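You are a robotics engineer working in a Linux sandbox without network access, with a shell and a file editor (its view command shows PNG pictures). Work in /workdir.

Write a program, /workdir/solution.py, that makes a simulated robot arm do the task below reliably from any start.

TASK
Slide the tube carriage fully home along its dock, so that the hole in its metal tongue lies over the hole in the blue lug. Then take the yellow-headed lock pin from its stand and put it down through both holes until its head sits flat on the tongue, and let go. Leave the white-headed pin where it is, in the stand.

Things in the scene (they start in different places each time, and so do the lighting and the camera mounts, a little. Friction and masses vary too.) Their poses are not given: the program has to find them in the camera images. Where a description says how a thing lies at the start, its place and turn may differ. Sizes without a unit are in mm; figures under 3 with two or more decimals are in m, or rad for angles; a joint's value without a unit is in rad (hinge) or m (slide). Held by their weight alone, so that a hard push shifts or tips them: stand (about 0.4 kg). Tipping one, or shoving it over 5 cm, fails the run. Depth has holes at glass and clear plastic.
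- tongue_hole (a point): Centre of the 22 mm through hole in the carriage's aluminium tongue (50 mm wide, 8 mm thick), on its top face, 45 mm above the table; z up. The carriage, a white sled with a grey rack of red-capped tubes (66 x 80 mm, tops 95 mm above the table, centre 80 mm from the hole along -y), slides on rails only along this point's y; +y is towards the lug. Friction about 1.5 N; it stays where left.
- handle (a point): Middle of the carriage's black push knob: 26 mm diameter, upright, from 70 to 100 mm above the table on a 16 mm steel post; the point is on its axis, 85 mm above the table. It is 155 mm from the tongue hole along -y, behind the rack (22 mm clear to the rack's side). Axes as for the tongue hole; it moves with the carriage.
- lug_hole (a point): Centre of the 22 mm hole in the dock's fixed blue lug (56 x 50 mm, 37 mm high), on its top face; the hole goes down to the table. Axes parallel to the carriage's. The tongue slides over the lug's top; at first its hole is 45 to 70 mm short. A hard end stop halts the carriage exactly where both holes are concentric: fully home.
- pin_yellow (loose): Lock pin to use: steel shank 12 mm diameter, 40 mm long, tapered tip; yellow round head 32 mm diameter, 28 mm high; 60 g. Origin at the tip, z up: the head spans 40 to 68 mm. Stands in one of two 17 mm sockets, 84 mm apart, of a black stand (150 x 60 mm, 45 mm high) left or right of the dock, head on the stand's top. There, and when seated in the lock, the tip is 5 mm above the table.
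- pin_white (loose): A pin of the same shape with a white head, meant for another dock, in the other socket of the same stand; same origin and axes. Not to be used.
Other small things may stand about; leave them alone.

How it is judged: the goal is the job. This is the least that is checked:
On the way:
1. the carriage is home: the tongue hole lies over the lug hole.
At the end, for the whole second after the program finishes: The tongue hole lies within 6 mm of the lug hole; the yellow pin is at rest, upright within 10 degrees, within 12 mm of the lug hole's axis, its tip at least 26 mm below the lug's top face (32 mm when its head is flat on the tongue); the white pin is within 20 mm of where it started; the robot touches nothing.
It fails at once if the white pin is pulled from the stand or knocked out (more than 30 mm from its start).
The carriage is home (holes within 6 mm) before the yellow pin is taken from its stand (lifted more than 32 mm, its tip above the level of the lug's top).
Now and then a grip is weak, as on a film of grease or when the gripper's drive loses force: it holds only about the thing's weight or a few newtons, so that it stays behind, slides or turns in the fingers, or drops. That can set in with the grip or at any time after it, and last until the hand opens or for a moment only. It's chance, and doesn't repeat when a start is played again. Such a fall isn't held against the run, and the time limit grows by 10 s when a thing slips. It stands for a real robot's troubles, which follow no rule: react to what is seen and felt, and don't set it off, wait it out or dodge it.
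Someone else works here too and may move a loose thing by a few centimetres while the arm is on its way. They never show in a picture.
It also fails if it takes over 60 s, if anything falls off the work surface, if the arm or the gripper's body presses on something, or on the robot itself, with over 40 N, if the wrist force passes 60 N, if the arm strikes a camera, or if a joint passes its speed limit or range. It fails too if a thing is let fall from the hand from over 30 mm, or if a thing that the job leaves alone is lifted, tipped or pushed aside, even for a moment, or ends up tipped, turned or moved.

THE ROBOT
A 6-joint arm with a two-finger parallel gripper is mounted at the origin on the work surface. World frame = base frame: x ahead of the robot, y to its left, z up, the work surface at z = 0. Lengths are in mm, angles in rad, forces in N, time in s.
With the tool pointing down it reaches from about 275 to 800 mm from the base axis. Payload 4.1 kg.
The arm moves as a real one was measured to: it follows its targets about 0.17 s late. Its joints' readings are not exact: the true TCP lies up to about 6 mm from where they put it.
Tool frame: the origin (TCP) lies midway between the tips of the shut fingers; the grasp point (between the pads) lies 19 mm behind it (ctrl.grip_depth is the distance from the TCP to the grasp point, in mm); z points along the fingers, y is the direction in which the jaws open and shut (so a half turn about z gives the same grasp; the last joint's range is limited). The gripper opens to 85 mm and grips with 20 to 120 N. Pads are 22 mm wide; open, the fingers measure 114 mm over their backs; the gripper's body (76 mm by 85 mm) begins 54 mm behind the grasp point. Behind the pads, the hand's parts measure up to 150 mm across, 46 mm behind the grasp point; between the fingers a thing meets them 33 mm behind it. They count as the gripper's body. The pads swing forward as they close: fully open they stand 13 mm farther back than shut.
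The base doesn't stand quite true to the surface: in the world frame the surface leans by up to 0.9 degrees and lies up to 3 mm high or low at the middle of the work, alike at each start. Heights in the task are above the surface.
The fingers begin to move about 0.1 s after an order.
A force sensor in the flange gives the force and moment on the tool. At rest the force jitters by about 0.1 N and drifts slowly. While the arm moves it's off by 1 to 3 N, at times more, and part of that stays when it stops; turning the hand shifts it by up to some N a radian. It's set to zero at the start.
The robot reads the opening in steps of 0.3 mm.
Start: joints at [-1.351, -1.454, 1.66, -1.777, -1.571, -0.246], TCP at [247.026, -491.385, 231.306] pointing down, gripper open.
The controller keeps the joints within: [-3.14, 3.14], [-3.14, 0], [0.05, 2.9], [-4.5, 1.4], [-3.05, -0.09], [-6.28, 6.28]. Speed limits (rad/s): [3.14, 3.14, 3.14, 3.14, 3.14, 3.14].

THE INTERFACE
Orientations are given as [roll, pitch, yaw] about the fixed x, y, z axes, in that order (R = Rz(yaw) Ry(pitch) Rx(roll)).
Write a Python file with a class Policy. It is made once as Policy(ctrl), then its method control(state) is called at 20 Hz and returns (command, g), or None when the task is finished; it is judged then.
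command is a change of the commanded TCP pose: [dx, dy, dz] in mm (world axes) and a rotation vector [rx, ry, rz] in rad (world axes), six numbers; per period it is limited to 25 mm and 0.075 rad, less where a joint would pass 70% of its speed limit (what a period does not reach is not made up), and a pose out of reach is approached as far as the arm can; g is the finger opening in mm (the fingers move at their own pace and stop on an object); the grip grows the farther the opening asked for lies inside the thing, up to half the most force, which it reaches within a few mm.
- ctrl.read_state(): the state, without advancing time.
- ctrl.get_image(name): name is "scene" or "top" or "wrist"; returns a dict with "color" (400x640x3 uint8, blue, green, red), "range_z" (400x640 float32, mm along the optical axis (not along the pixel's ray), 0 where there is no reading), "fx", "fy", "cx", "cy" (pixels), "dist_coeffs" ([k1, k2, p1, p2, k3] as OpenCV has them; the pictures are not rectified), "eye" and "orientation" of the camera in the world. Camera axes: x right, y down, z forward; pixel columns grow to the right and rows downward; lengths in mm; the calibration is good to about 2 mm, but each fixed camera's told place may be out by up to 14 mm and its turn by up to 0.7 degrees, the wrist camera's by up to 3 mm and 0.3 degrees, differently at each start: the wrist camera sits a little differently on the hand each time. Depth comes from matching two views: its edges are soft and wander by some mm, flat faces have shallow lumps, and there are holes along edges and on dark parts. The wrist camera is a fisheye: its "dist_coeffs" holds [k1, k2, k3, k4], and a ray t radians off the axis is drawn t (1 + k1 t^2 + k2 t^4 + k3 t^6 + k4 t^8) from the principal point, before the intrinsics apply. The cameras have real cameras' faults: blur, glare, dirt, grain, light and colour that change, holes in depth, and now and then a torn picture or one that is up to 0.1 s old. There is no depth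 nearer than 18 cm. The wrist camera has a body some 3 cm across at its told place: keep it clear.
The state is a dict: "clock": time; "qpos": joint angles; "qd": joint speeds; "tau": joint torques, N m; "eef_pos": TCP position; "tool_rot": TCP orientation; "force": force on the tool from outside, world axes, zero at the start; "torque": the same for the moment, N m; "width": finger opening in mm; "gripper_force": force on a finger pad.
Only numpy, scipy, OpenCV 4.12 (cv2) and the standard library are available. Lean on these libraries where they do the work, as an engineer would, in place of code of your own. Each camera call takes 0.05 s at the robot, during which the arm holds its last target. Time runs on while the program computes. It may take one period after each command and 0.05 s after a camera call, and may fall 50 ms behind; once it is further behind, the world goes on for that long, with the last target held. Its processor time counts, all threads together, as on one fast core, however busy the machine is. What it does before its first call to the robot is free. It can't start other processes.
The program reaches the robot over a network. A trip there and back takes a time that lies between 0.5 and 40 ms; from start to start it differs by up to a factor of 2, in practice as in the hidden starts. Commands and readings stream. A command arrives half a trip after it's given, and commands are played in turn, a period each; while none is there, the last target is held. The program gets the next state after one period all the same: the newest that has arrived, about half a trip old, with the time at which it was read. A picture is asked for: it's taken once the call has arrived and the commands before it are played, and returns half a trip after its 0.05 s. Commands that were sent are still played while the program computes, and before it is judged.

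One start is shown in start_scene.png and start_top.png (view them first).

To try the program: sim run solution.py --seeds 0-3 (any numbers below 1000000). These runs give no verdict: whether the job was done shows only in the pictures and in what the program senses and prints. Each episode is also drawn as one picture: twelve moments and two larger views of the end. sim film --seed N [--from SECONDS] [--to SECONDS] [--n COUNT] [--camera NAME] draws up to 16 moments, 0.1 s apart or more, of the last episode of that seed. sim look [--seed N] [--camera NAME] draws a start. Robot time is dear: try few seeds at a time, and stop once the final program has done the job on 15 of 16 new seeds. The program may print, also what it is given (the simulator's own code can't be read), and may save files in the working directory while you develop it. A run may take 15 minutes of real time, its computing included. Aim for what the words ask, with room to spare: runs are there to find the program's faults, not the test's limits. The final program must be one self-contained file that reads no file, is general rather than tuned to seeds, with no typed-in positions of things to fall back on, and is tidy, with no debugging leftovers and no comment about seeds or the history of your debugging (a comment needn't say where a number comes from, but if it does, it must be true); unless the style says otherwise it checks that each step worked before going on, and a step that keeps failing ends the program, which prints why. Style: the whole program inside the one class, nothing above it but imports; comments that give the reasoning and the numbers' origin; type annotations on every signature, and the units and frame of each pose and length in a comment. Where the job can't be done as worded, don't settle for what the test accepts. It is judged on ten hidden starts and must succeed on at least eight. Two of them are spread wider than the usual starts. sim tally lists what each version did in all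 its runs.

View /workdir/start_scene.png

View /workdir/start_top.png

```bash
cd /workdir; ls -la; sim --help; sim run --help; sim look --help; sim film --help; nproc; python3 -c "import cv2,scipy,numpy;print(cv2.__version__,scipy.__version__,numpy.__version__)"
```

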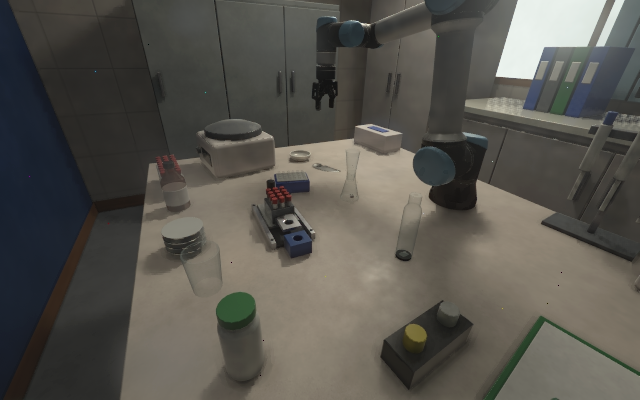

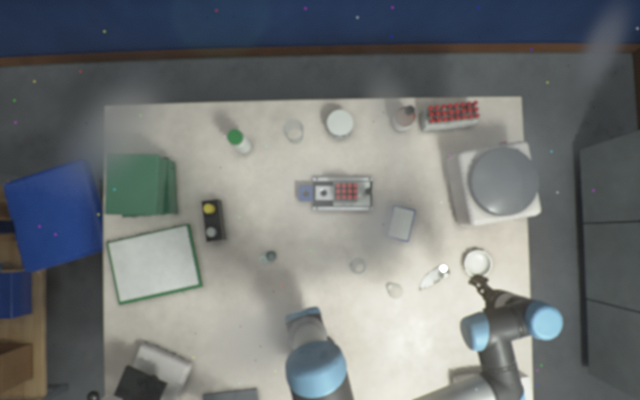

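```text
total 512
drwxr-xr-x  3 agent agent   4096 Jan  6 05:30 .
drwxr-xr-x 23 root  root    4096 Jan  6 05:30 ..
drwxr-xr-x  2 agent agent   4096 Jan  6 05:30 pics
-rw-r--r--  1 agent agent 240006 Jan  1  1970 start_scene.png
-rw-r--r--  1 agent agent 267949 Jan  1  1970 start_top.png
usage: sim [-h] {run,look,film,tally} ...

positional arguments:
  {run,look,film,tally}

options:
  -h, --help            show this help message and exit
usage: sim run [-h] [--seeds SEEDS] [--film] program

positional arguments:
  program

options:
  -h, --help     show this help message and exit
  --seeds SEEDS
  --film
usage: sim look [-h] [--seed SEED] [--camera CAMERA]

options:
  -h, --help       show this help message and exit
  --seed SEED
  --camera CAMERA
usage: sim film [-h] [--seed SEED] [--from START] [--to STOP] [--n N]
                [--camera CAMERA]

options:
  -h, --help       show this help message and exit
  --seed SEED
  --from START
  --to STOP
  --n N
  --camera CAMERA
4
4.12.0 1.16.1 2.3.5
```

```bash
cd /workdir; for s in 1 2 3; do sim look --seed $s; done; sim look --seed 1 --camera wrist; ls pics; sim tally
```

```text
picture: /workdir/pics/look_1.png
picture: /workdir/pics/look_2.png
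picture: /workdir/pics/look_3.png
picture: /workdir/pics/look_4.png
look_1.png
look_2.png
look_3.png
look_4.png
no runs yet
```

View /workdir/pics/look_1.png

View /workdir/pics/look_2.png

View /workdir/pics/look_3.png

View /workdir/pics/look_4.png

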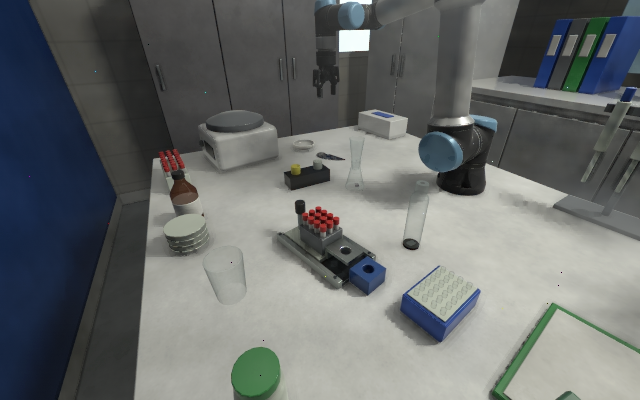

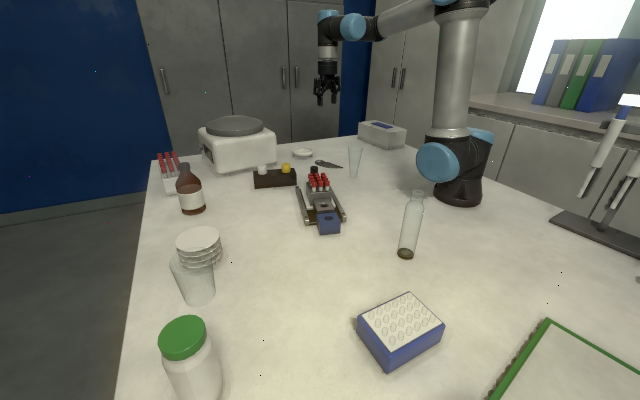

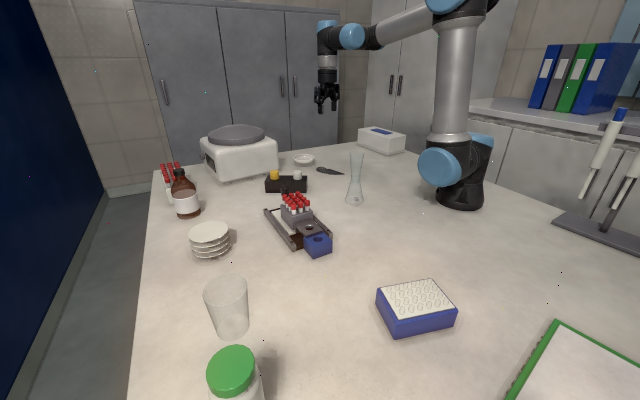

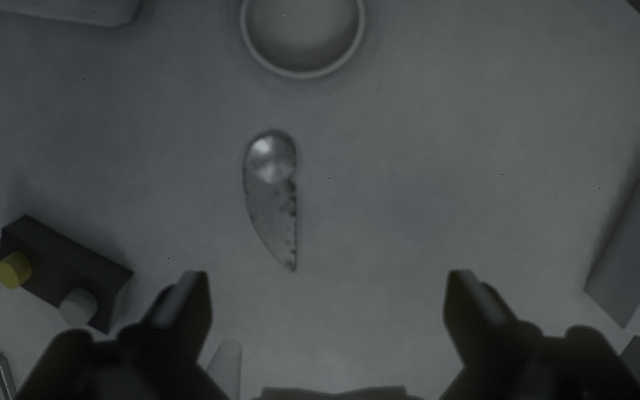

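```bash
cd /workdir; mkdir -p data; cat > probe0.py <<'E'
import pickle, numpy as np, glob
class Policy:
    def __init__(s, ctrl):
        s.c=ctrl
    def control(s, st):
        d={n:s.c.get_image(n) for n in ("scene","top","wrist")}
        d['top2']=s.c.get_image('top')
        d['st']=st
        k=len(glob.glob('/workdir/data/s0_*.pkl'))
        import time
        pickle.dump(d,open(f'/workdir/data/s0_{time.time():.3f}.pkl','wb'))
        print(st, s.c.grip_depth, [a for a in dir(s.c) if not a.startswith('_')])
        for n in ("scene","top","wrist"):
            print(n,{k:v for k,v in d[n].items() if k not in('color','range_z')})
        return None
E
time sim run probe0.py --seeds 0-7; ls data pics
```

```text
seed 0: ran (1.57 s)
  peaks (forces smoothed over 0.04 s; joint_speed as a share of its limit): {'wrist_N': 0.03, 'joint_speed': 0.0}
  printed:
    {'clock': 0.0, 'qpos': array([-1.351104, -1.4535  ,  1.660008, -1.777296, -1.5708  , -0.246108]), 'qd': array([ 0.00031072, -0.00012159, -0.00049756, -0.0007113 , -0.00057556,
           -0.00025129]), 'tau': array([-1.53376922e-02, -2.84138265e+01, -2.25768240e+01, -2.51316618e+00,
           -1.36035096e-02,  8.74798206e-03]), 'eef_pos': array([ 247.02299954, -491.38260358,  231.30185795]), 'tool_rot': array([ 3.14159112e+00,  8.97079868e-06, -1.10499600e+00]), 'force': array([0., 0., 0.]), 'torque': array([-7.12216829e-05, -1.00211183e-03,  6.06187869e-04]), 'gripper_force': 0.0, 'width': 85.488} 18.700000000000003 ['MotionError', 'get_image', 'grip_depth', 'read_state']
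    scene {'fx': 275.22222222222223, 'fy': 275.22222222222223, 'cx': 319.5, 'cy': 199.5, 'dist_coeffs': array([-0.0033,  0.0014,  0.    ,  0.    ,  0.    ]), 'eye': array([800.82170025, 515.46921045, 444.08982616]), 'orientation': array([-2.09668774e+00, -2.28032622e-03,  2.62446224e+00])}
    top {'fx': 332.2857142857143, 'fy': 332.2857142857143, 'cx': 325.7857142857143, 'cy': 220.64285714285717, 'dist_coeffs': array([-0.0284,  0.    ,  0.    ,  0.    ,  0.    ]), 'eye': array([ 421.57042923,  -20.85388705, 1237.92810484]), 'orientation': array([-3.07121156, -0.00546232, -1.56538857])}
    wrist {'fx': 419.3, 'fy': 419.0, 'cx': 319.5, 'cy': 199.5, 'dist_coeffs': array([-0.012,  0.   ,  0.   ,  0.   ]), 'eye': array([ 283.1006592 , -553.73642149,  374.06987583]), 'orientation': array([ 2.85337293e+00, -7.01839447e-04, -2.67522831e+00])}
seed 1: ran (1.53 s)
  peaks (forces smoothed over 0.04 s; joint_speed as a share of its limit): {'wrist_N': 0.03, 'joint_speed': 0.0}
  printed:
    {'clock': 0.0, 'qpos': array([-1.351104, -1.4535  ,  1.659996, -1.777296, -1.5708  , -0.246096]), 'qd': array([-0.00021204,  0.00024692, -0.00038606, -0.00042814,  0.00087911,
            0.00040831]), 'tau': array([-1.06140977e-02, -2.84423901e+01, -2.25660431e+01, -2.50993133e+00,
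            1.04668769e-02,  2.03194968e-02]), 'eef_pos': array([ 247.02392471, -491.38674684,  231.307662  ]), 'tool_rot': array([ 3.14158820e+00, -2.66767054e-06, -1.10500800e+00]), 'force': array([0., 0., 0.]), 'torque': array([0.01161505, 0.00774292, 0.00437668]), 'gripper_force': 0.0, 'width': 85.488} 18.700000000000003 ['MotionError', 'get_image', 'grip_depth', 'read_state']
    scene {'fx': 275.22222222222223, 'fy': 275.22222222222223, 'cx': 319.5, 'cy': 199.5, 'dist_coeffs': array([-0.0033,  0.0014,  0.    ,  0.    ,  0.    ]), 'eye': array([788.49203231, 538.50176163, 436.60382234]), 'orientation': array([-2.10785564,  0.02946586,  2.68420606])}
    top {'fx': 332.2857142857143, 'fy': 332.2857142857143, 'cx': 325.7857142857143, 'cy': 220.64285714285717, 'dist_coeffs': array([-0.0284,  0.    ,  0.    ,  0.    ,  0.    ]), 'eye': array([ 411.23158863,    2.66712376, 1213.21289103]), 'orientation': array([-3.06824171, -0.0268728 , -1.55633279])}
    wrist {'fx': 419.3, 'fy': 419.0, 'cx': 319.5, 'cy': 199.5, 'dist_coeffs': array([-0.012,  0.   ,  0.   ,  0.   ]), 'eye': array([ 283.10015729, -553.73650702,  374.06754992]), 'orientation': array([ 2.85337274e+00, -7.01715818e-04, -2.67522841e+00])}
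seed 2: ran (1.54 s)
  peaks (forces smoothed over 0.04 s; joint_speed as a share of its limit): {'wrist_N': 0.03, 'joint_speed': 0.0}
  printed:
    {'clock': 0.0, 'qpos': array([-1.351092, -1.4535  ,  1.659996, -1.777296, -1.5708  , -0.246096]), 'qd': array([-0.00030631, -0.00022506,  0.0007402 , -0.00012393,  0.00051282,
           -0.00080714]), 'tau': array([-1.52594409e-02, -2.84615908e+01, -2.25776752e+01, -2.51360042e+00,
           -1.16270080e-02, -1.56556066e-02]), 'eef_pos': array([ 247.02982134, -491.38378252,  231.307662  ]), 'tool_rot': array([ 3.14158820e+00, -2.66767054e-06, -1.10499600e+00]), 'force': array([0., 0., 0.]), 'torque': array([-0.0001783 ,  0.00168741,  0.00127247]), 'gripper_force': 0.0, 'width': 85.488} 18.700000000000003 ['MotionError', 'get_image', 'grip_depth', 'read_state']
    scene {'fx': 275.22222222222223, 'fy': 275.22222222222223, 'cx': 319.5, 'cy': 199.5, 'dist_coeffs': array([-0.0033,  0.0014,  0.    ,  0.    ,  0.    ]), 'eye': array([770.88784558, 548.05608623, 430.21325409]), 'orientation': array([-2.07658965, -0.00898917,  2.69503181])}
    top {'fx': 332.2857142857143, 'fy': 332.2857142857143, 'cx': 325.7857142857143, 'cy': 220.64285714285717, 'dist_coeffs': array([-0.0284,  0.    ,  0.    ,  0.    ,  0.    ]), 'eye': array([ 415.98149692,  -29.74402881, 1223.66586631]), 'orientation': array([-3.07184422,  0.02577794, -1.56940148])}
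    wrist {'fx': 419.3, 'fy': 419.0, 'cx': 319.5, 'cy': 199.5, 'dist_coeffs': array([-0.012,  0.   ,  0.   ,  0.   ]), 'eye': array([ 283.09948064, -553.73990729,  374.0656096 ]), 'orientation': array([ 2.85337274e+00, -7.01715818e-04, -2.67522841e+00])}
seed 3: ran (1.57 s)
  peaks (forces smoothed over 0.04 s; joint_speed as a share of its limit): {'wrist_N': 0.03, 'joint_speed': 0.0}
  printed:
    {'clock': 0.0, 'qpos': array([-1.351104, -1.4535  ,  1.659996, -1.777296, -1.5708  , -0.246096]), 'qd': array([-4.30798994e-04,  4.91363540e-04,  3.42204172e-04,  2.65467508e-05,
           -9.45720706e-05, -6.29619553e-04]), 'tau': array([-3.34905937e-02, -2.84938500e+01, -2.25825825e+01, -2.48916270e+00,
           -1.34812184e-03, -3.08872040e-03]), 'eef_pos': array([ 247.02392471, -491.38674684,  231.307662  ]), 'tool_rot': array([ 3.14158820e+00, -2.66767054e-06, -1.10500800e+00]), 'force': array([0., 0., 0.]), 'torque': array([-0.00914388,  0.00143218,  0.00697061]), 'gripper_force': 0.0, 'width': 85.488} 18.700000000000003 ['MotionError', 'get_image', 'grip_depth', 'read_state']
    scene {'fx': 275.22222222222223, 'fy': 275.22222222222223, 'cx': 319.5, 'cy': 199.5, 'dist_coeffs': array([-0.0033,  0.0014,  0.    ,  0.    ,  0.    ]), 'eye': array([790.48754065, 549.6622067 , 431.61838503]), 'orientation': array([-2.04173161,  0.01642115,  2.68593987])}
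    top {'fx': 332.2857142857143, 'fy': 332.2857142857143, 'cx': 325.7857142857143, 'cy': 220.64285714285717, 'dist_coeffs': array([-0.0284,  0.    ,  0.    ,  0.    ,  0.    ]), 'eye': array([ 443.70617689,  -32.53830422, 1255.13058447]), 'orientation': array([-3.11108066, -0.00595965, -1.55555711])}
    wrist {'fx': 419.3, 'fy': 419.0, 'cx': 319.5, 'cy': 199.5, 'dist_coeffs': array([-0.012,  0.   ,  0.   ,  0.   ]), 'eye': array([ 283.10026018, -553.73751668,  374.06834486]), 'orientation': array([ 2.85337293e+00, -7.01839447e-04, -2.67522831e+00])}
seed 4: ran (1.54 s)
  peaks (forces smoothed over 0.04 s; joint_speed as a share of its limit): {'wrist_N': 0.03, 'joint_speed': 0.0}
  printed:
    {'clock': 0.0, 'qpos': array([-1.351104, -1.4535  ,  1.659996, -1.777296, -1.5708  , -0.246096]), 'qd': array([-1.49916894e-04,  2.92667962e-04,  4.44544534e-05, -7.34115670e-04,
           -2.94142891e-04, -7.14678950e-05]), 'tau': array([-1.90582140e-02, -2.84784916e+01, -2.25826801e+01, -2.50496234e+00,
           -3.11072913e-02, -1.18848226e-02]), 'eef_pos': array([ 247.02392471, -491.38674684,  231.307662  ]), 'tool_rot': array([ 3.14158820e+00, -2.66767054e-06, -1.10500800e+00]), 'force': array([0., 0., 0.]), 'torque': array([ 0.00162205, -0.00303378,  0.0141966 ]), 'gripper_force': 0.0, 'width': 85.488} 18.700000000000003 ['MotionError', 'get_image', 'grip_depth', 'read_state']
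    scene {'fx': 275.22222222222223, 'fy': 275.22222222222223, 'cx': 319.5, 'cy': 199.5, 'dist_coeffs': array([-0.0033,  0.0014,  0.    ,  0.    ,  0.    ]), 'eye': array([813.12227411, 537.89585835, 433.01899882]), 'orientation': array([-2.02357577, -0.01328838,  2.61500801])}
    top {'fx': 332.2857142857143, 'fy': 332.2857142857143, 'cx': 325.7857142857143, 'cy': 220.64285714285717, 'dist_coeffs': array([-0.0284,  0.    ,  0.    ,  0.    ,  0.    ]), 'eye': array([ 429.39876539,  -27.524321  , 1233.86204731]), 'orientation': array([-3.07242924, -0.00354427, -1.60338486])}
    wrist {'fx': 419.3, 'fy': 419.0, 'cx': 319.5, 'cy': 199.5, 'dist_coeffs': array([-0.012,  0.   ,  0.   ,  0.   ]), 'eye': array([ 283.10022735, -553.73537465,  374.0673753 ]), 'orientation': array([ 2.85337274e+00, -7.01715818e-04, -2.67522841e+00])}
seed 5: ran (1.56 s)
  peaks (forces smoothed over 0.04 s; joint_speed as a share of its limit): {'wrist_N': 0.03, 'joint_speed': 0.0}
  printed:
    {'clock': 0.0, 'qpos': array([-1.351104, -1.4535  ,  1.659996, -1.777308, -1.5708  , -0.246108]), 'qd': array([ 0.00013812,  0.00091147, -0.00010907, -0.0010714 ,  0.00028775,
           -0.00026317]), 'tau': array([-1.69036197e-02, -2.85184142e+01, -2.26044977e+01, -2.49492264e+00,
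           -3.69535785e-02,  1.01760725e-02]), 'eef_pos': array([ 247.02463969, -491.38994877,  231.30886203]), 'tool_rot': array([ 3.14158527e+00, -1.43060328e-05, -1.10499600e+00]), 'force': array([0., 0., 0.]), 'torque': array([-0.01366268, -0.00480531, -0.00116562]), 'gripper_force': 0.0, 'width': 85.488} 18.700000000000003 ['MotionError', 'get_image', 'grip_depth', 'read_state']
    scene {'fx': 275.22222222222223, 'fy': 275.22222222222223, 'cx': 319.5, 'cy': 199.5, 'dist_coeffs': array([-0.0033,  0.0014,  0.    ,  0.    ,  0.    ]), 'eye': array([816.86652609, 541.666046  , 437.28093412]), 'orientation': array([-2.04033658,  0.00892083,  2.66658608])}
    top {'fx': 332.2857142857143, 'fy': 332.2857142857143, 'cx': 325.7857142857143, 'cy': 220.64285714285717, 'dist_coeffs': array([-0.0284,  0.    ,  0.    ,  0.    ,  0.    ]), 'eye': array([ 418.9824831 ,  -20.67478024, 1243.76597551]), 'orientation': array([-3.07922557, -0.01294793, -1.58316844])}
    wrist {'fx': 419.3, 'fy': 419.0, 'cx': 319.5, 'cy': 199.5, 'dist_coeffs': array([-0.012,  0.   ,  0.   ,  0.   ]), 'eye': array([ 283.09980476, -553.73994698,  374.06699159]), 'orientation': array([ 2.85337286e+00, -7.01762805e-04, -2.67522848e+00])}
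seed 6: ran (1.54 s)
  peaks (forces smoothed over 0.04 s; joint_speed as a share of its limit): {'wrist_N': 0.03, 'joint_speed': 0.0}
  printed:
    {'clock': 0.0, 'qpos': array([-1.351104, -1.4535  ,  1.659996, -1.777296, -1.5708  , -0.246096]), 'qd': array([-4.75961776e-04,  7.65418348e-04,  3.15166110e-04, -7.93804105e-04,
           -1.87415682e-04, -1.50708258e-05]), 'tau': array([-2.58315965e-02, -2.84807907e+01, -2.25791164e+01, -2.48454948e+00,
            9.21956250e-03,  9.77522565e-03]), 'eef_pos': array([ 247.02392471, -491.38674684,  231.307662  ]), 'tool_rot': array([ 3.14158820e+00, -2.66767054e-06, -1.10500800e+00]), 'force': array([0., 0., 0.]), 'torque': array([ 0.00168989, -0.00914328,  0.00630463]), 'gripper_force': 0.0, 'width': 85.488} 18.700000000000003 ['MotionError', 'get_image', 'grip_depth', 'read_state']
    scene {'fx': 275.22222222222223, 'fy': 275.22222222222223, 'cx': 319.5, 'cy': 199.5, 'dist_coeffs': array([-0.0033,  0.0014,  0.    ,  0.    ,  0.    ]), 'eye': array([804.7305639 , 550.19335789, 447.69908463]), 'orientation': array([-2.08610283e+00,  6.34104642e-05,  2.64446451e+00])}
    top {'fx': 332.2857142857143, 'fy': 332.2857142857143, 'cx': 325.7857142857143, 'cy': 220.64285714285717, 'dist_coeffs': array([-0.0284,  0.    ,  0.    ,  0.    ,  0.    ]), 'eye': array([ 407.47536778,  -13.97475688, 1216.06617288]), 'orientation': array([-3.05108134, -0.02394689, -1.54935173])}
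    wrist {'fx': 419.3, 'fy': 419.0, 'cx': 319.5, 'cy': 199.5, 'dist_coeffs': array([-0.012,  0.   ,  0.   ,  0.   ]), 'eye': array([ 283.10018641, -553.73659461,  374.06774104]), 'orientation': array([ 2.85337274e+00, -7.01715818e-04, -2.67522841e+00])}
seed 7: ran (1.56 s)
  peaks (forces smoothed over 0.04 s; joint_speed as a share of its limit): {'wrist_N': 0.03, 'joint_speed': 0.0}
  printed:
    {'clock': 0.0, 'qpos': array([-1.351104, -1.4535  ,  1.659996, -1.777308, -1.5708  , -0.246096]), 'qd': array([-0.00036874,  0.00014221,  0.00029942, -0.0003286 ,  0.00068159,
           -0.00068826]), 'tau': array([-1.96238183e-02, -2.84562319e+01, -2.25967718e+01, -2.46377613e+00,
           -2.83175590e-02, -3.02575502e-02]), 'eef_pos': array([ 247.02463969, -491.38994877,  231.30886203]), 'tool_rot': array([ 3.14158527e+00, -1.43061213e-05, -1.10500800e+00]), 'force': array([0., 0., 0.]), 'torque': array([ 0.01077467, -0.00375559, -0.00994829]), 'gripper_force': 0.0, 'width': 85.488} 18.700000000000003 ['MotionError', 'get_image', 'grip_depth', 'read_state']
    scene {'fx': 275.22222222222223, 'fy': 275.22222222222223, 'cx': 319.5, 'cy': 199.5, 'dist_coeffs': array([-0.0033,  0.0014,  0.    ,  0.    ,  0.    ]), 'eye': array([774.08088246, 528.31181333, 413.9495662 ]), 'orientation': array([-2.0721523 ,  0.02746982,  2.66490245])}
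    top {'fx': 332.2857142857143, 'fy': 332.2857142857143, 'cx': 325.7857142857143, 'cy': 220.64285714285717, 'dist_coeffs': array([-0.0284,  0.    ,  0.    ,  0.    ,  0.    ]), 'eye': array([ 393.99862677,  -22.28160406, 1223.79929322]), 'orientation': array([-3.04812444,  0.0067094 , -1.53716159])}
    wrist {'fx': 419.3, 'fy': 419.0, 'cx': 319.5, 'cy': 199.5, 'dist_coeffs': array([-0.012,  0.   ,  0.   ,  0.   ]), 'eye': array([ 283.09991054, -553.73501927,  374.06523851]), 'orientation': array([ 2.85337286e+00, -7.01762805e-04, -2.67522848e+00])}
8 run
data:
s0_1799213465.275.pkl
s0_1799213465.341.pkl
s0_1799213465.762.pkl
s0_1799213466.210.pkl
s0_1799213470.691.pkl
s0_1799213470.952.pkl
s0_1799213471.461.pkl
s0_1799213471.885.pkl

pics:
look_1.png
look_2.png
look_3.png
look_4.png

real	0m11.280s
user	0m0.022s
sys	0m0.004s
```

```bash
cd /workdir; cat > util.py <<'E'
import pickle,glob,numpy as np,cv2
from scipy.spatial.transform import Rotation as Rot
def rays(im,fish):
    K=np.array([[im['fx'],0,im['cx']],[0,im['fy'],im['cy']],[0,0,1]])
    u,v=np.meshgrid(np.arange(640.),np.arange(400.))
    p=np.stack([u,v],-1).reshape(-1,1,2)
    n=(cv2.fisheye.undistortPoints if fish else cv2.undistortPoints)(p,K,np.array(im['dist_coeffs']))
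    return np.concatenate([n.reshape(400,640,2),np.ones((400,640,1))],-1)
def cloud(im,fish=False):
    R=Rot.from_euler('xyz',im['orientation']).as_matrix()
    return (rays(im,fish)*im['range_z'][...,None])@R.T+im['eye']
def hmap(im,fish=False,lo=-20,hi=200):
    z=cloud(im,fish)[...,2]
    c=cv2.applyColorMap(np.clip((z-lo)/(hi-lo)*255,0,255).astype('u1'),cv2.COLORMAP_TURBO)
    c[im['range_z']==0]=0
    return c
E
python3 -c "
from util import *
D=[pickle.load(open(f,'rb')) for f in sorted(glob.glob('data/s0*'))]
cv2.imwrite('pics/a.png',np.vstack([np.hstack([cv2.resize(x[70:350,140:500],None,fx=1.35,fy=1.35) for d in D[i:i+2] for x in (d['top']['color'],hmap(d['top']))]) for i in (0,2,4,6)]))
cv2.imwrite('pics/b.png',np.vstack([np.hstack([d['scene']['color'],hmap(d['scene']),hmap(d['wrist'],True)]) for d in D[4:8]]))
d=D[0];st=d['st'];R=Rot.from_euler('xyz',st['tool_rot']).as_matrix()
print(R.T@(d['wrist']['eye']-st['eef_pos']));print(R.T@Rot.from_euler('xyz',d['wrist']['orientation']).as_matrix())
"
```

View /workdir/pics/a.png

View /workdir/pics/b.png

```text
[  71.91165163   -4.22897517 -142.76050988]
[[ 5.76021983e-04 -9.58750628e-01 -2.84247957e-01]
 [ 9.99999591e-01  3.54032360e-04  8.32347231e-04]
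 [-6.97380456e-04 -2.84248320e-01  9.58750440e-01]]
```

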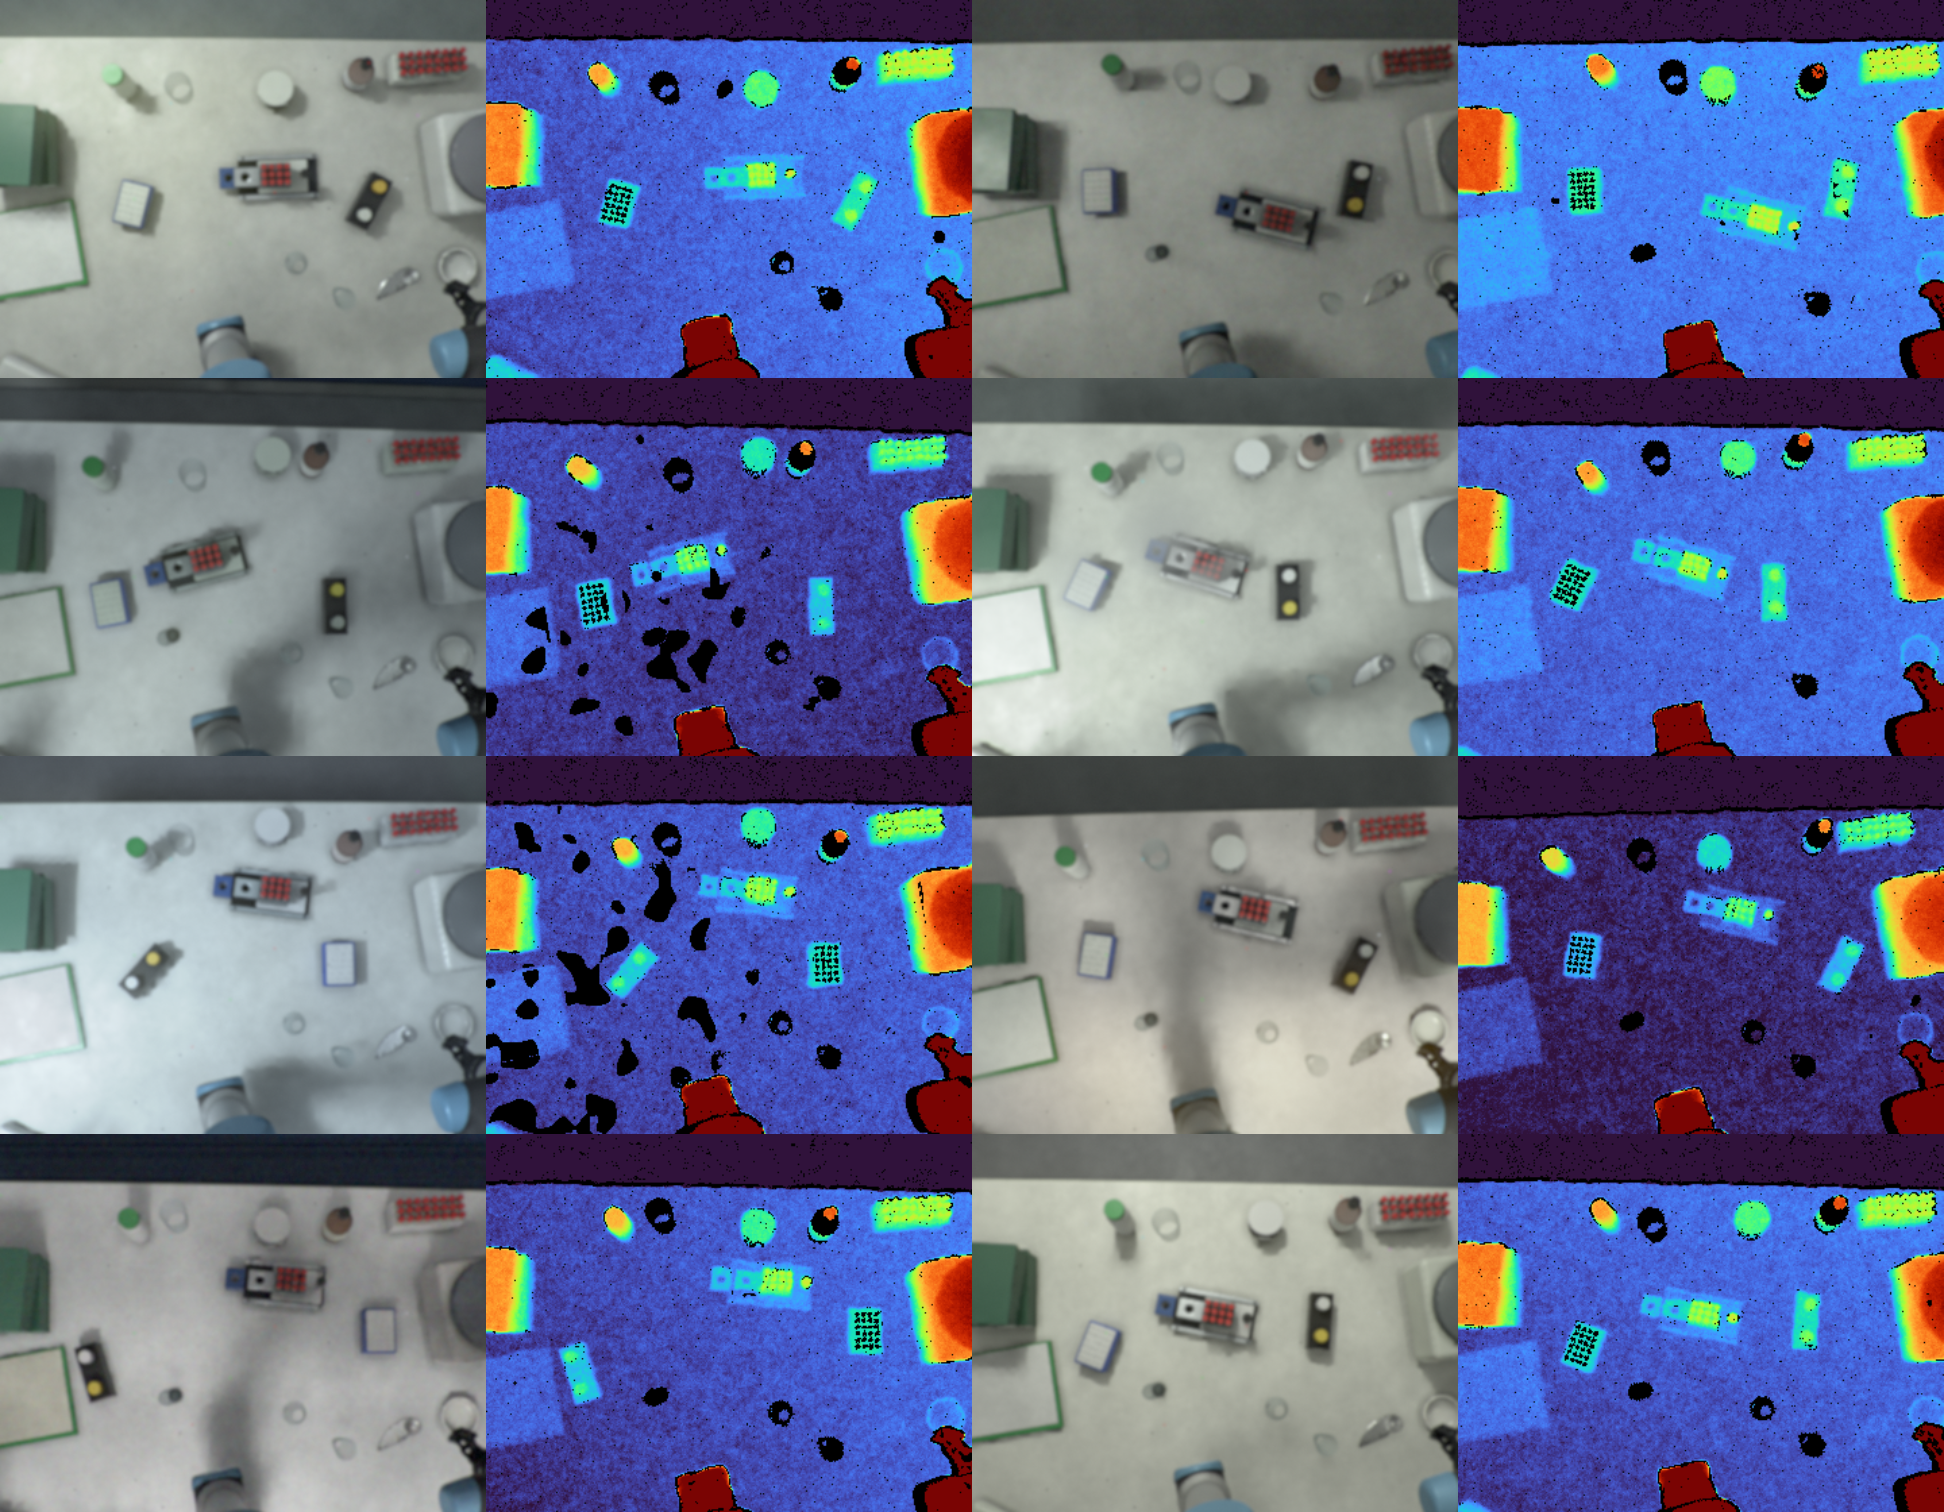

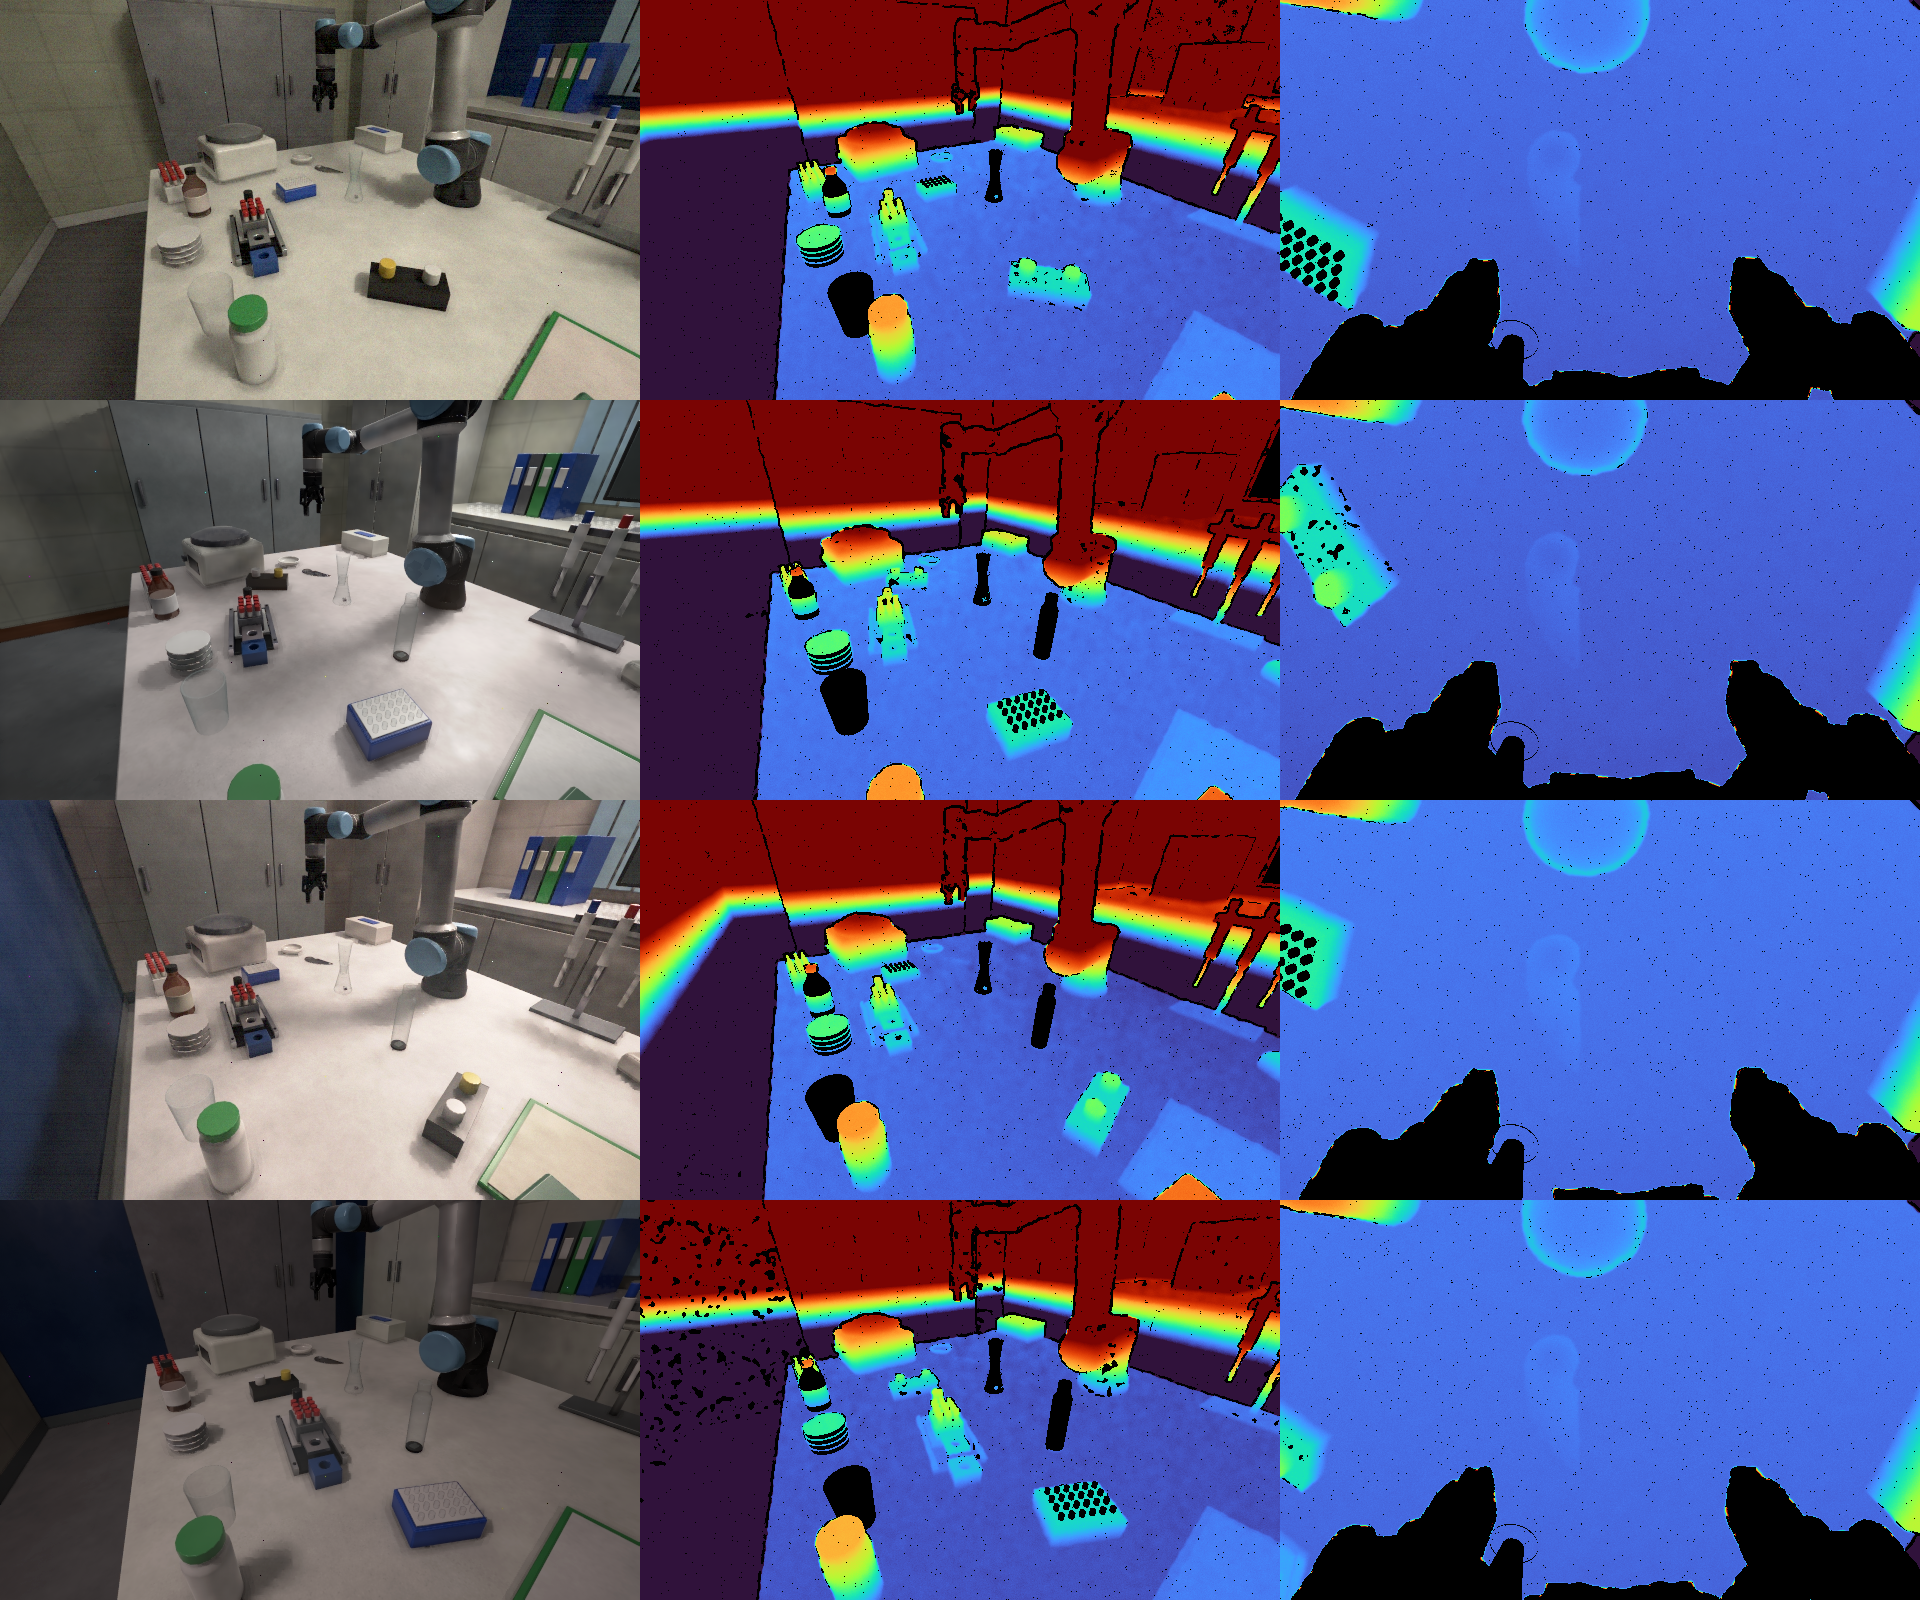

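```bash
cd /workdir; cat > t1.py <<'E'
from util import *
import time
D=[pickle.load(open(f,'rb')) for f in sorted(glob.glob('data/s0*'))]
def plane(P):
    Q=P[(np.abs(P[:,2])<35)][::7]
    A=np.c_[Q[:,:2],np.ones(len(Q))];c=np.array([0,0,np.median(Q[:,2])])
    for t in (15,8,5,4):
        k=np.abs(A@c-Q[:,2])<t;c=np.linalg.lstsq(A[k],Q[k,2],rcond=None)[0]
    return c,np.std((A@c-Q[:,2])[k])
out=[]
for d in D:
    im=d['top'];P=cloud(im);ok=im['range_z']>0
    c,s=plane(P[ok]);h=P[...,2]-P[...,0]*c[0]-P[...,1]*c[1]-c[2]
    cw=plane(cloud(d['wrist'],True)[d['wrist']['range_z']>0])
    print(np.round(c,4),s,'wrist',np.round(cw[0],4),cw[1],cw[0]@[260,-520,1],'holes same',((im['range_z']==0)&(d['top2']['range_z']==0)).sum(),(~ok).sum())
    lab=cv2.cvtColor(im['color'],cv2.COLOR_BGR2LAB).astype(float)
    lab-=np.median(lab[ok&(abs(h)<5)],0)
    for nm,m in (('red',(lab[...,1]>7)&(h>65)&(h<120)),('yel',(lab[...,2]>12)&(h>50)&(h<90)),('blue',(lab[...,2]<-6)&(h>25)&(h<50))):
        n,l,st,_=cv2.connectedComponentsWithStats((m&ok).astype('u1'))
        for i in range(1,n):
            if st[i,4]>12: print('  ',nm,st[i,4],P[l==i].mean(0).round(),np.median(h[l==i]).round(),lab[l==i].mean(0).round())
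    if len(out)<1:
        n,l,st,_=cv2.connectedComponentsWithStats(((h>110)&ok).astype('u1'))
        for i in range(1,n):
            if st[i,4]>12: print('tall',P[l==i].mean(0).round(),np.percentile(h[l==i],98).round())
    out.append(1)
E
python3 t1.py
```

```text
[ 3.9000e-03 -1.5500e-02  5.1632e+00] 2.143981245279136 wrist [ 0.01   -0.0118  0.4905] 0.913743233875568 9.225410299523018 holes same 7729 14987
   red 775 [ 860. -513.   96.] 79.0 [-87.  23.   7.]
   red 303 [ 556. -101.   88.] 79.0 [-84.  25.   8.]
   yel 92 [ 531. -376.   78.] 67.0 [-36.   2.  31.]
   blue 142 [552.  28.  40.] 33.0 [-56.   4. -18.]
   blue 66 [466. 246.  40.] 37.0 [-46.   3. -10.]
tall [ 829. -319.  160.] 155.0
tall [801. 316. 130.] 135.0
tall [618. 590. 142.] 151.0
tall [ 592. -613.  180.] 190.0
tall [ 200. -411.  529.] 556.0
tall [181. -12. 538.] 645.0
tall [-42. 566. 203.] 388.0
[ 9.10000e-03 -3.40000e-03  1.02912e+01] 2.124141359276266 wrist [ 0.0066 -0.0153 -1.5846] 0.9205901281772364 8.10287418929331 holes same 8390 18059
   red 744 [ 864. -495.  100.] 80.0 [-85.  17.   5.]
   red 345 [ 458. -139.   96.] 80.0 [-84.  18.   5.]
   yel 98 [ 494. -335.   83.] 68.0 [-44.   0.  25.]
   blue 140 [519. 305.  52.] 38.0 [-54.   5. -13.]
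   blue 169 [491.  -9.  49.] 34.0 [-77.   4. -16.]
[ 5.7000e-03  3.0000e-03 -9.5091e+00] 2.126897279981969 wrist [ 0.0092 -0.0124  0.497 ] 0.9208516196546684 9.33382669281685 holes same 7989 17556
   red 749 [ 852. -485.   73.] 80.0 [-85.  21.  10.]
   red 343 [553.  90.  75.] 81.0 [-76.  21.  11.]
   yel 91 [ 480. -250.   57.] 65.0 [-46.  -5.  29.]
   blue 173 [515. 226.  29.] 35.0 [-65.   6. -17.]
   blue 128 [427. 312.  33.] 40.0 [-42.   5. -12.]
[ 2.7000e-03 -6.5000e-03  6.1982e+00] 2.1262383113476266 wrist [ 0.012  -0.0113 -0.3283] 0.9088142496171676 8.675687874838967 holes same 7388 14375
   red 752 [ 859. -504.   91.] 79.0 [-89.  23.   6.]
   red 261 [547.  12.  88.] 80.0 [-61.  15.   1.]
   yel 96 [ 438. -200.   74.] 66.0 [-26.  -5.  33.]
   blue 171 [588. 151.  42.] 35.0 [-33.   2. -11.]
   blue 160 [503. 305.  44.] 40.0 [-29.   2. -11.]
   blue 32 [448. 371.  44.] 40.0 [ 7.  1. -8.]
[ 0.0069 -0.0068 -3.452 ] 2.1187616493965113 wrist [ 0.0081 -0.0145 -2.4678] 0.9105322909124092 7.16609259815485 holes same 8784 23746
   red 740 [ 853. -502.   85.] 79.0 [-100.   21.    9.]
   red 320 [ 678. -101.   83.] 81.0 [-103.   23.   12.]
   yel 34 [ 685. -115.   83.] 82.0 [-105.   29.   15.]
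   yel 19 [663. -81.  85.] 84.0 [-98.  29.  15.]
   yel 91 [500. 221.  63.] 66.0 [-25.  -3.  33.]
   blue 153 [697.  38.  34.] 33.0 [-87.   9. -23.]
   blue 179 [ 472. -248.   40.] 40.0 [-47.   7. -16.]
[ 4.20000e-03 -4.30000e-03 -1.54764e+01] 2.123470683124427 wrist [ 0.0089 -0.0125 -3.5225] 0.9236169098302024 5.26637514316986 holes same 7289 14856
   red 657 [ 850. -502.   70.] 80.0 [-90.  20.   6.]
   red 304 [ 639. -121.   70.] 82.0 [-93.  23.   6.]
   yel 93 [ 450. -370.   54.] 69.0 [-57.  -2.  27.]
   blue 136 [672.   7.  20.] 32.0 [-88.   2. -19.]
   blue 180 [531. 291.  24.] 39.0 [-50.   3. -16.]
[ 0.0101 -0.013  -5.2187] 2.1161950211778504 wrist [ 0.0095 -0.0123  2.4514] 0.904834130127892 11.298151239998884 holes same 7192 12284
   red 728 [ 862. -504.   90.] 79.0 [-87.  21.  10.]
   red 303 [ 662. -139.   85.] 82.0 [-110.   18.    7.]
   yel 15 [ 846. -555.   94.] 84.0 [-91.  29.  15.]
   yel 100 [374. 356.  59.] 66.0 [-38.  -3.  34.]
   blue 2738 [1246.   -5.   45.] 38.0 [-121.    3.  -19.]
   blue 191 [673.   7.  36.] 36.0 [-101.    2.  -16.]
   blue 125 [ 530. -344.   44.] 42.0 [-75.   4. -14.]
   blue 20 [ 487. -413.   45.] 41.0 [-48.   2. -10.]
[ 0.0166 -0.0075 -4.9914] 2.134096766831892 wrist [ 0.0065 -0.0119  2.1514] 0.9118064938818183 10.056756644290935 holes same 7908 15905
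   red 765 [ 861. -500.   92.] 79.0 [-76.  24.   6.]
   red 333 [564.   5.  84.] 79.0 [-81.  26.   8.]
   yel 90 [ 515. -262.   73.] 70.0 [-31.  -2.  32.]
   blue 158 [587. 146.  37.] 33.0 [-70.   4. -22.]
   blue 206 [457. 307.  39.] 41.0 [-50.   4. -16.]
   blue 20 [492. 362.  36.] 35.0 [-13.   2.  -8.]
```

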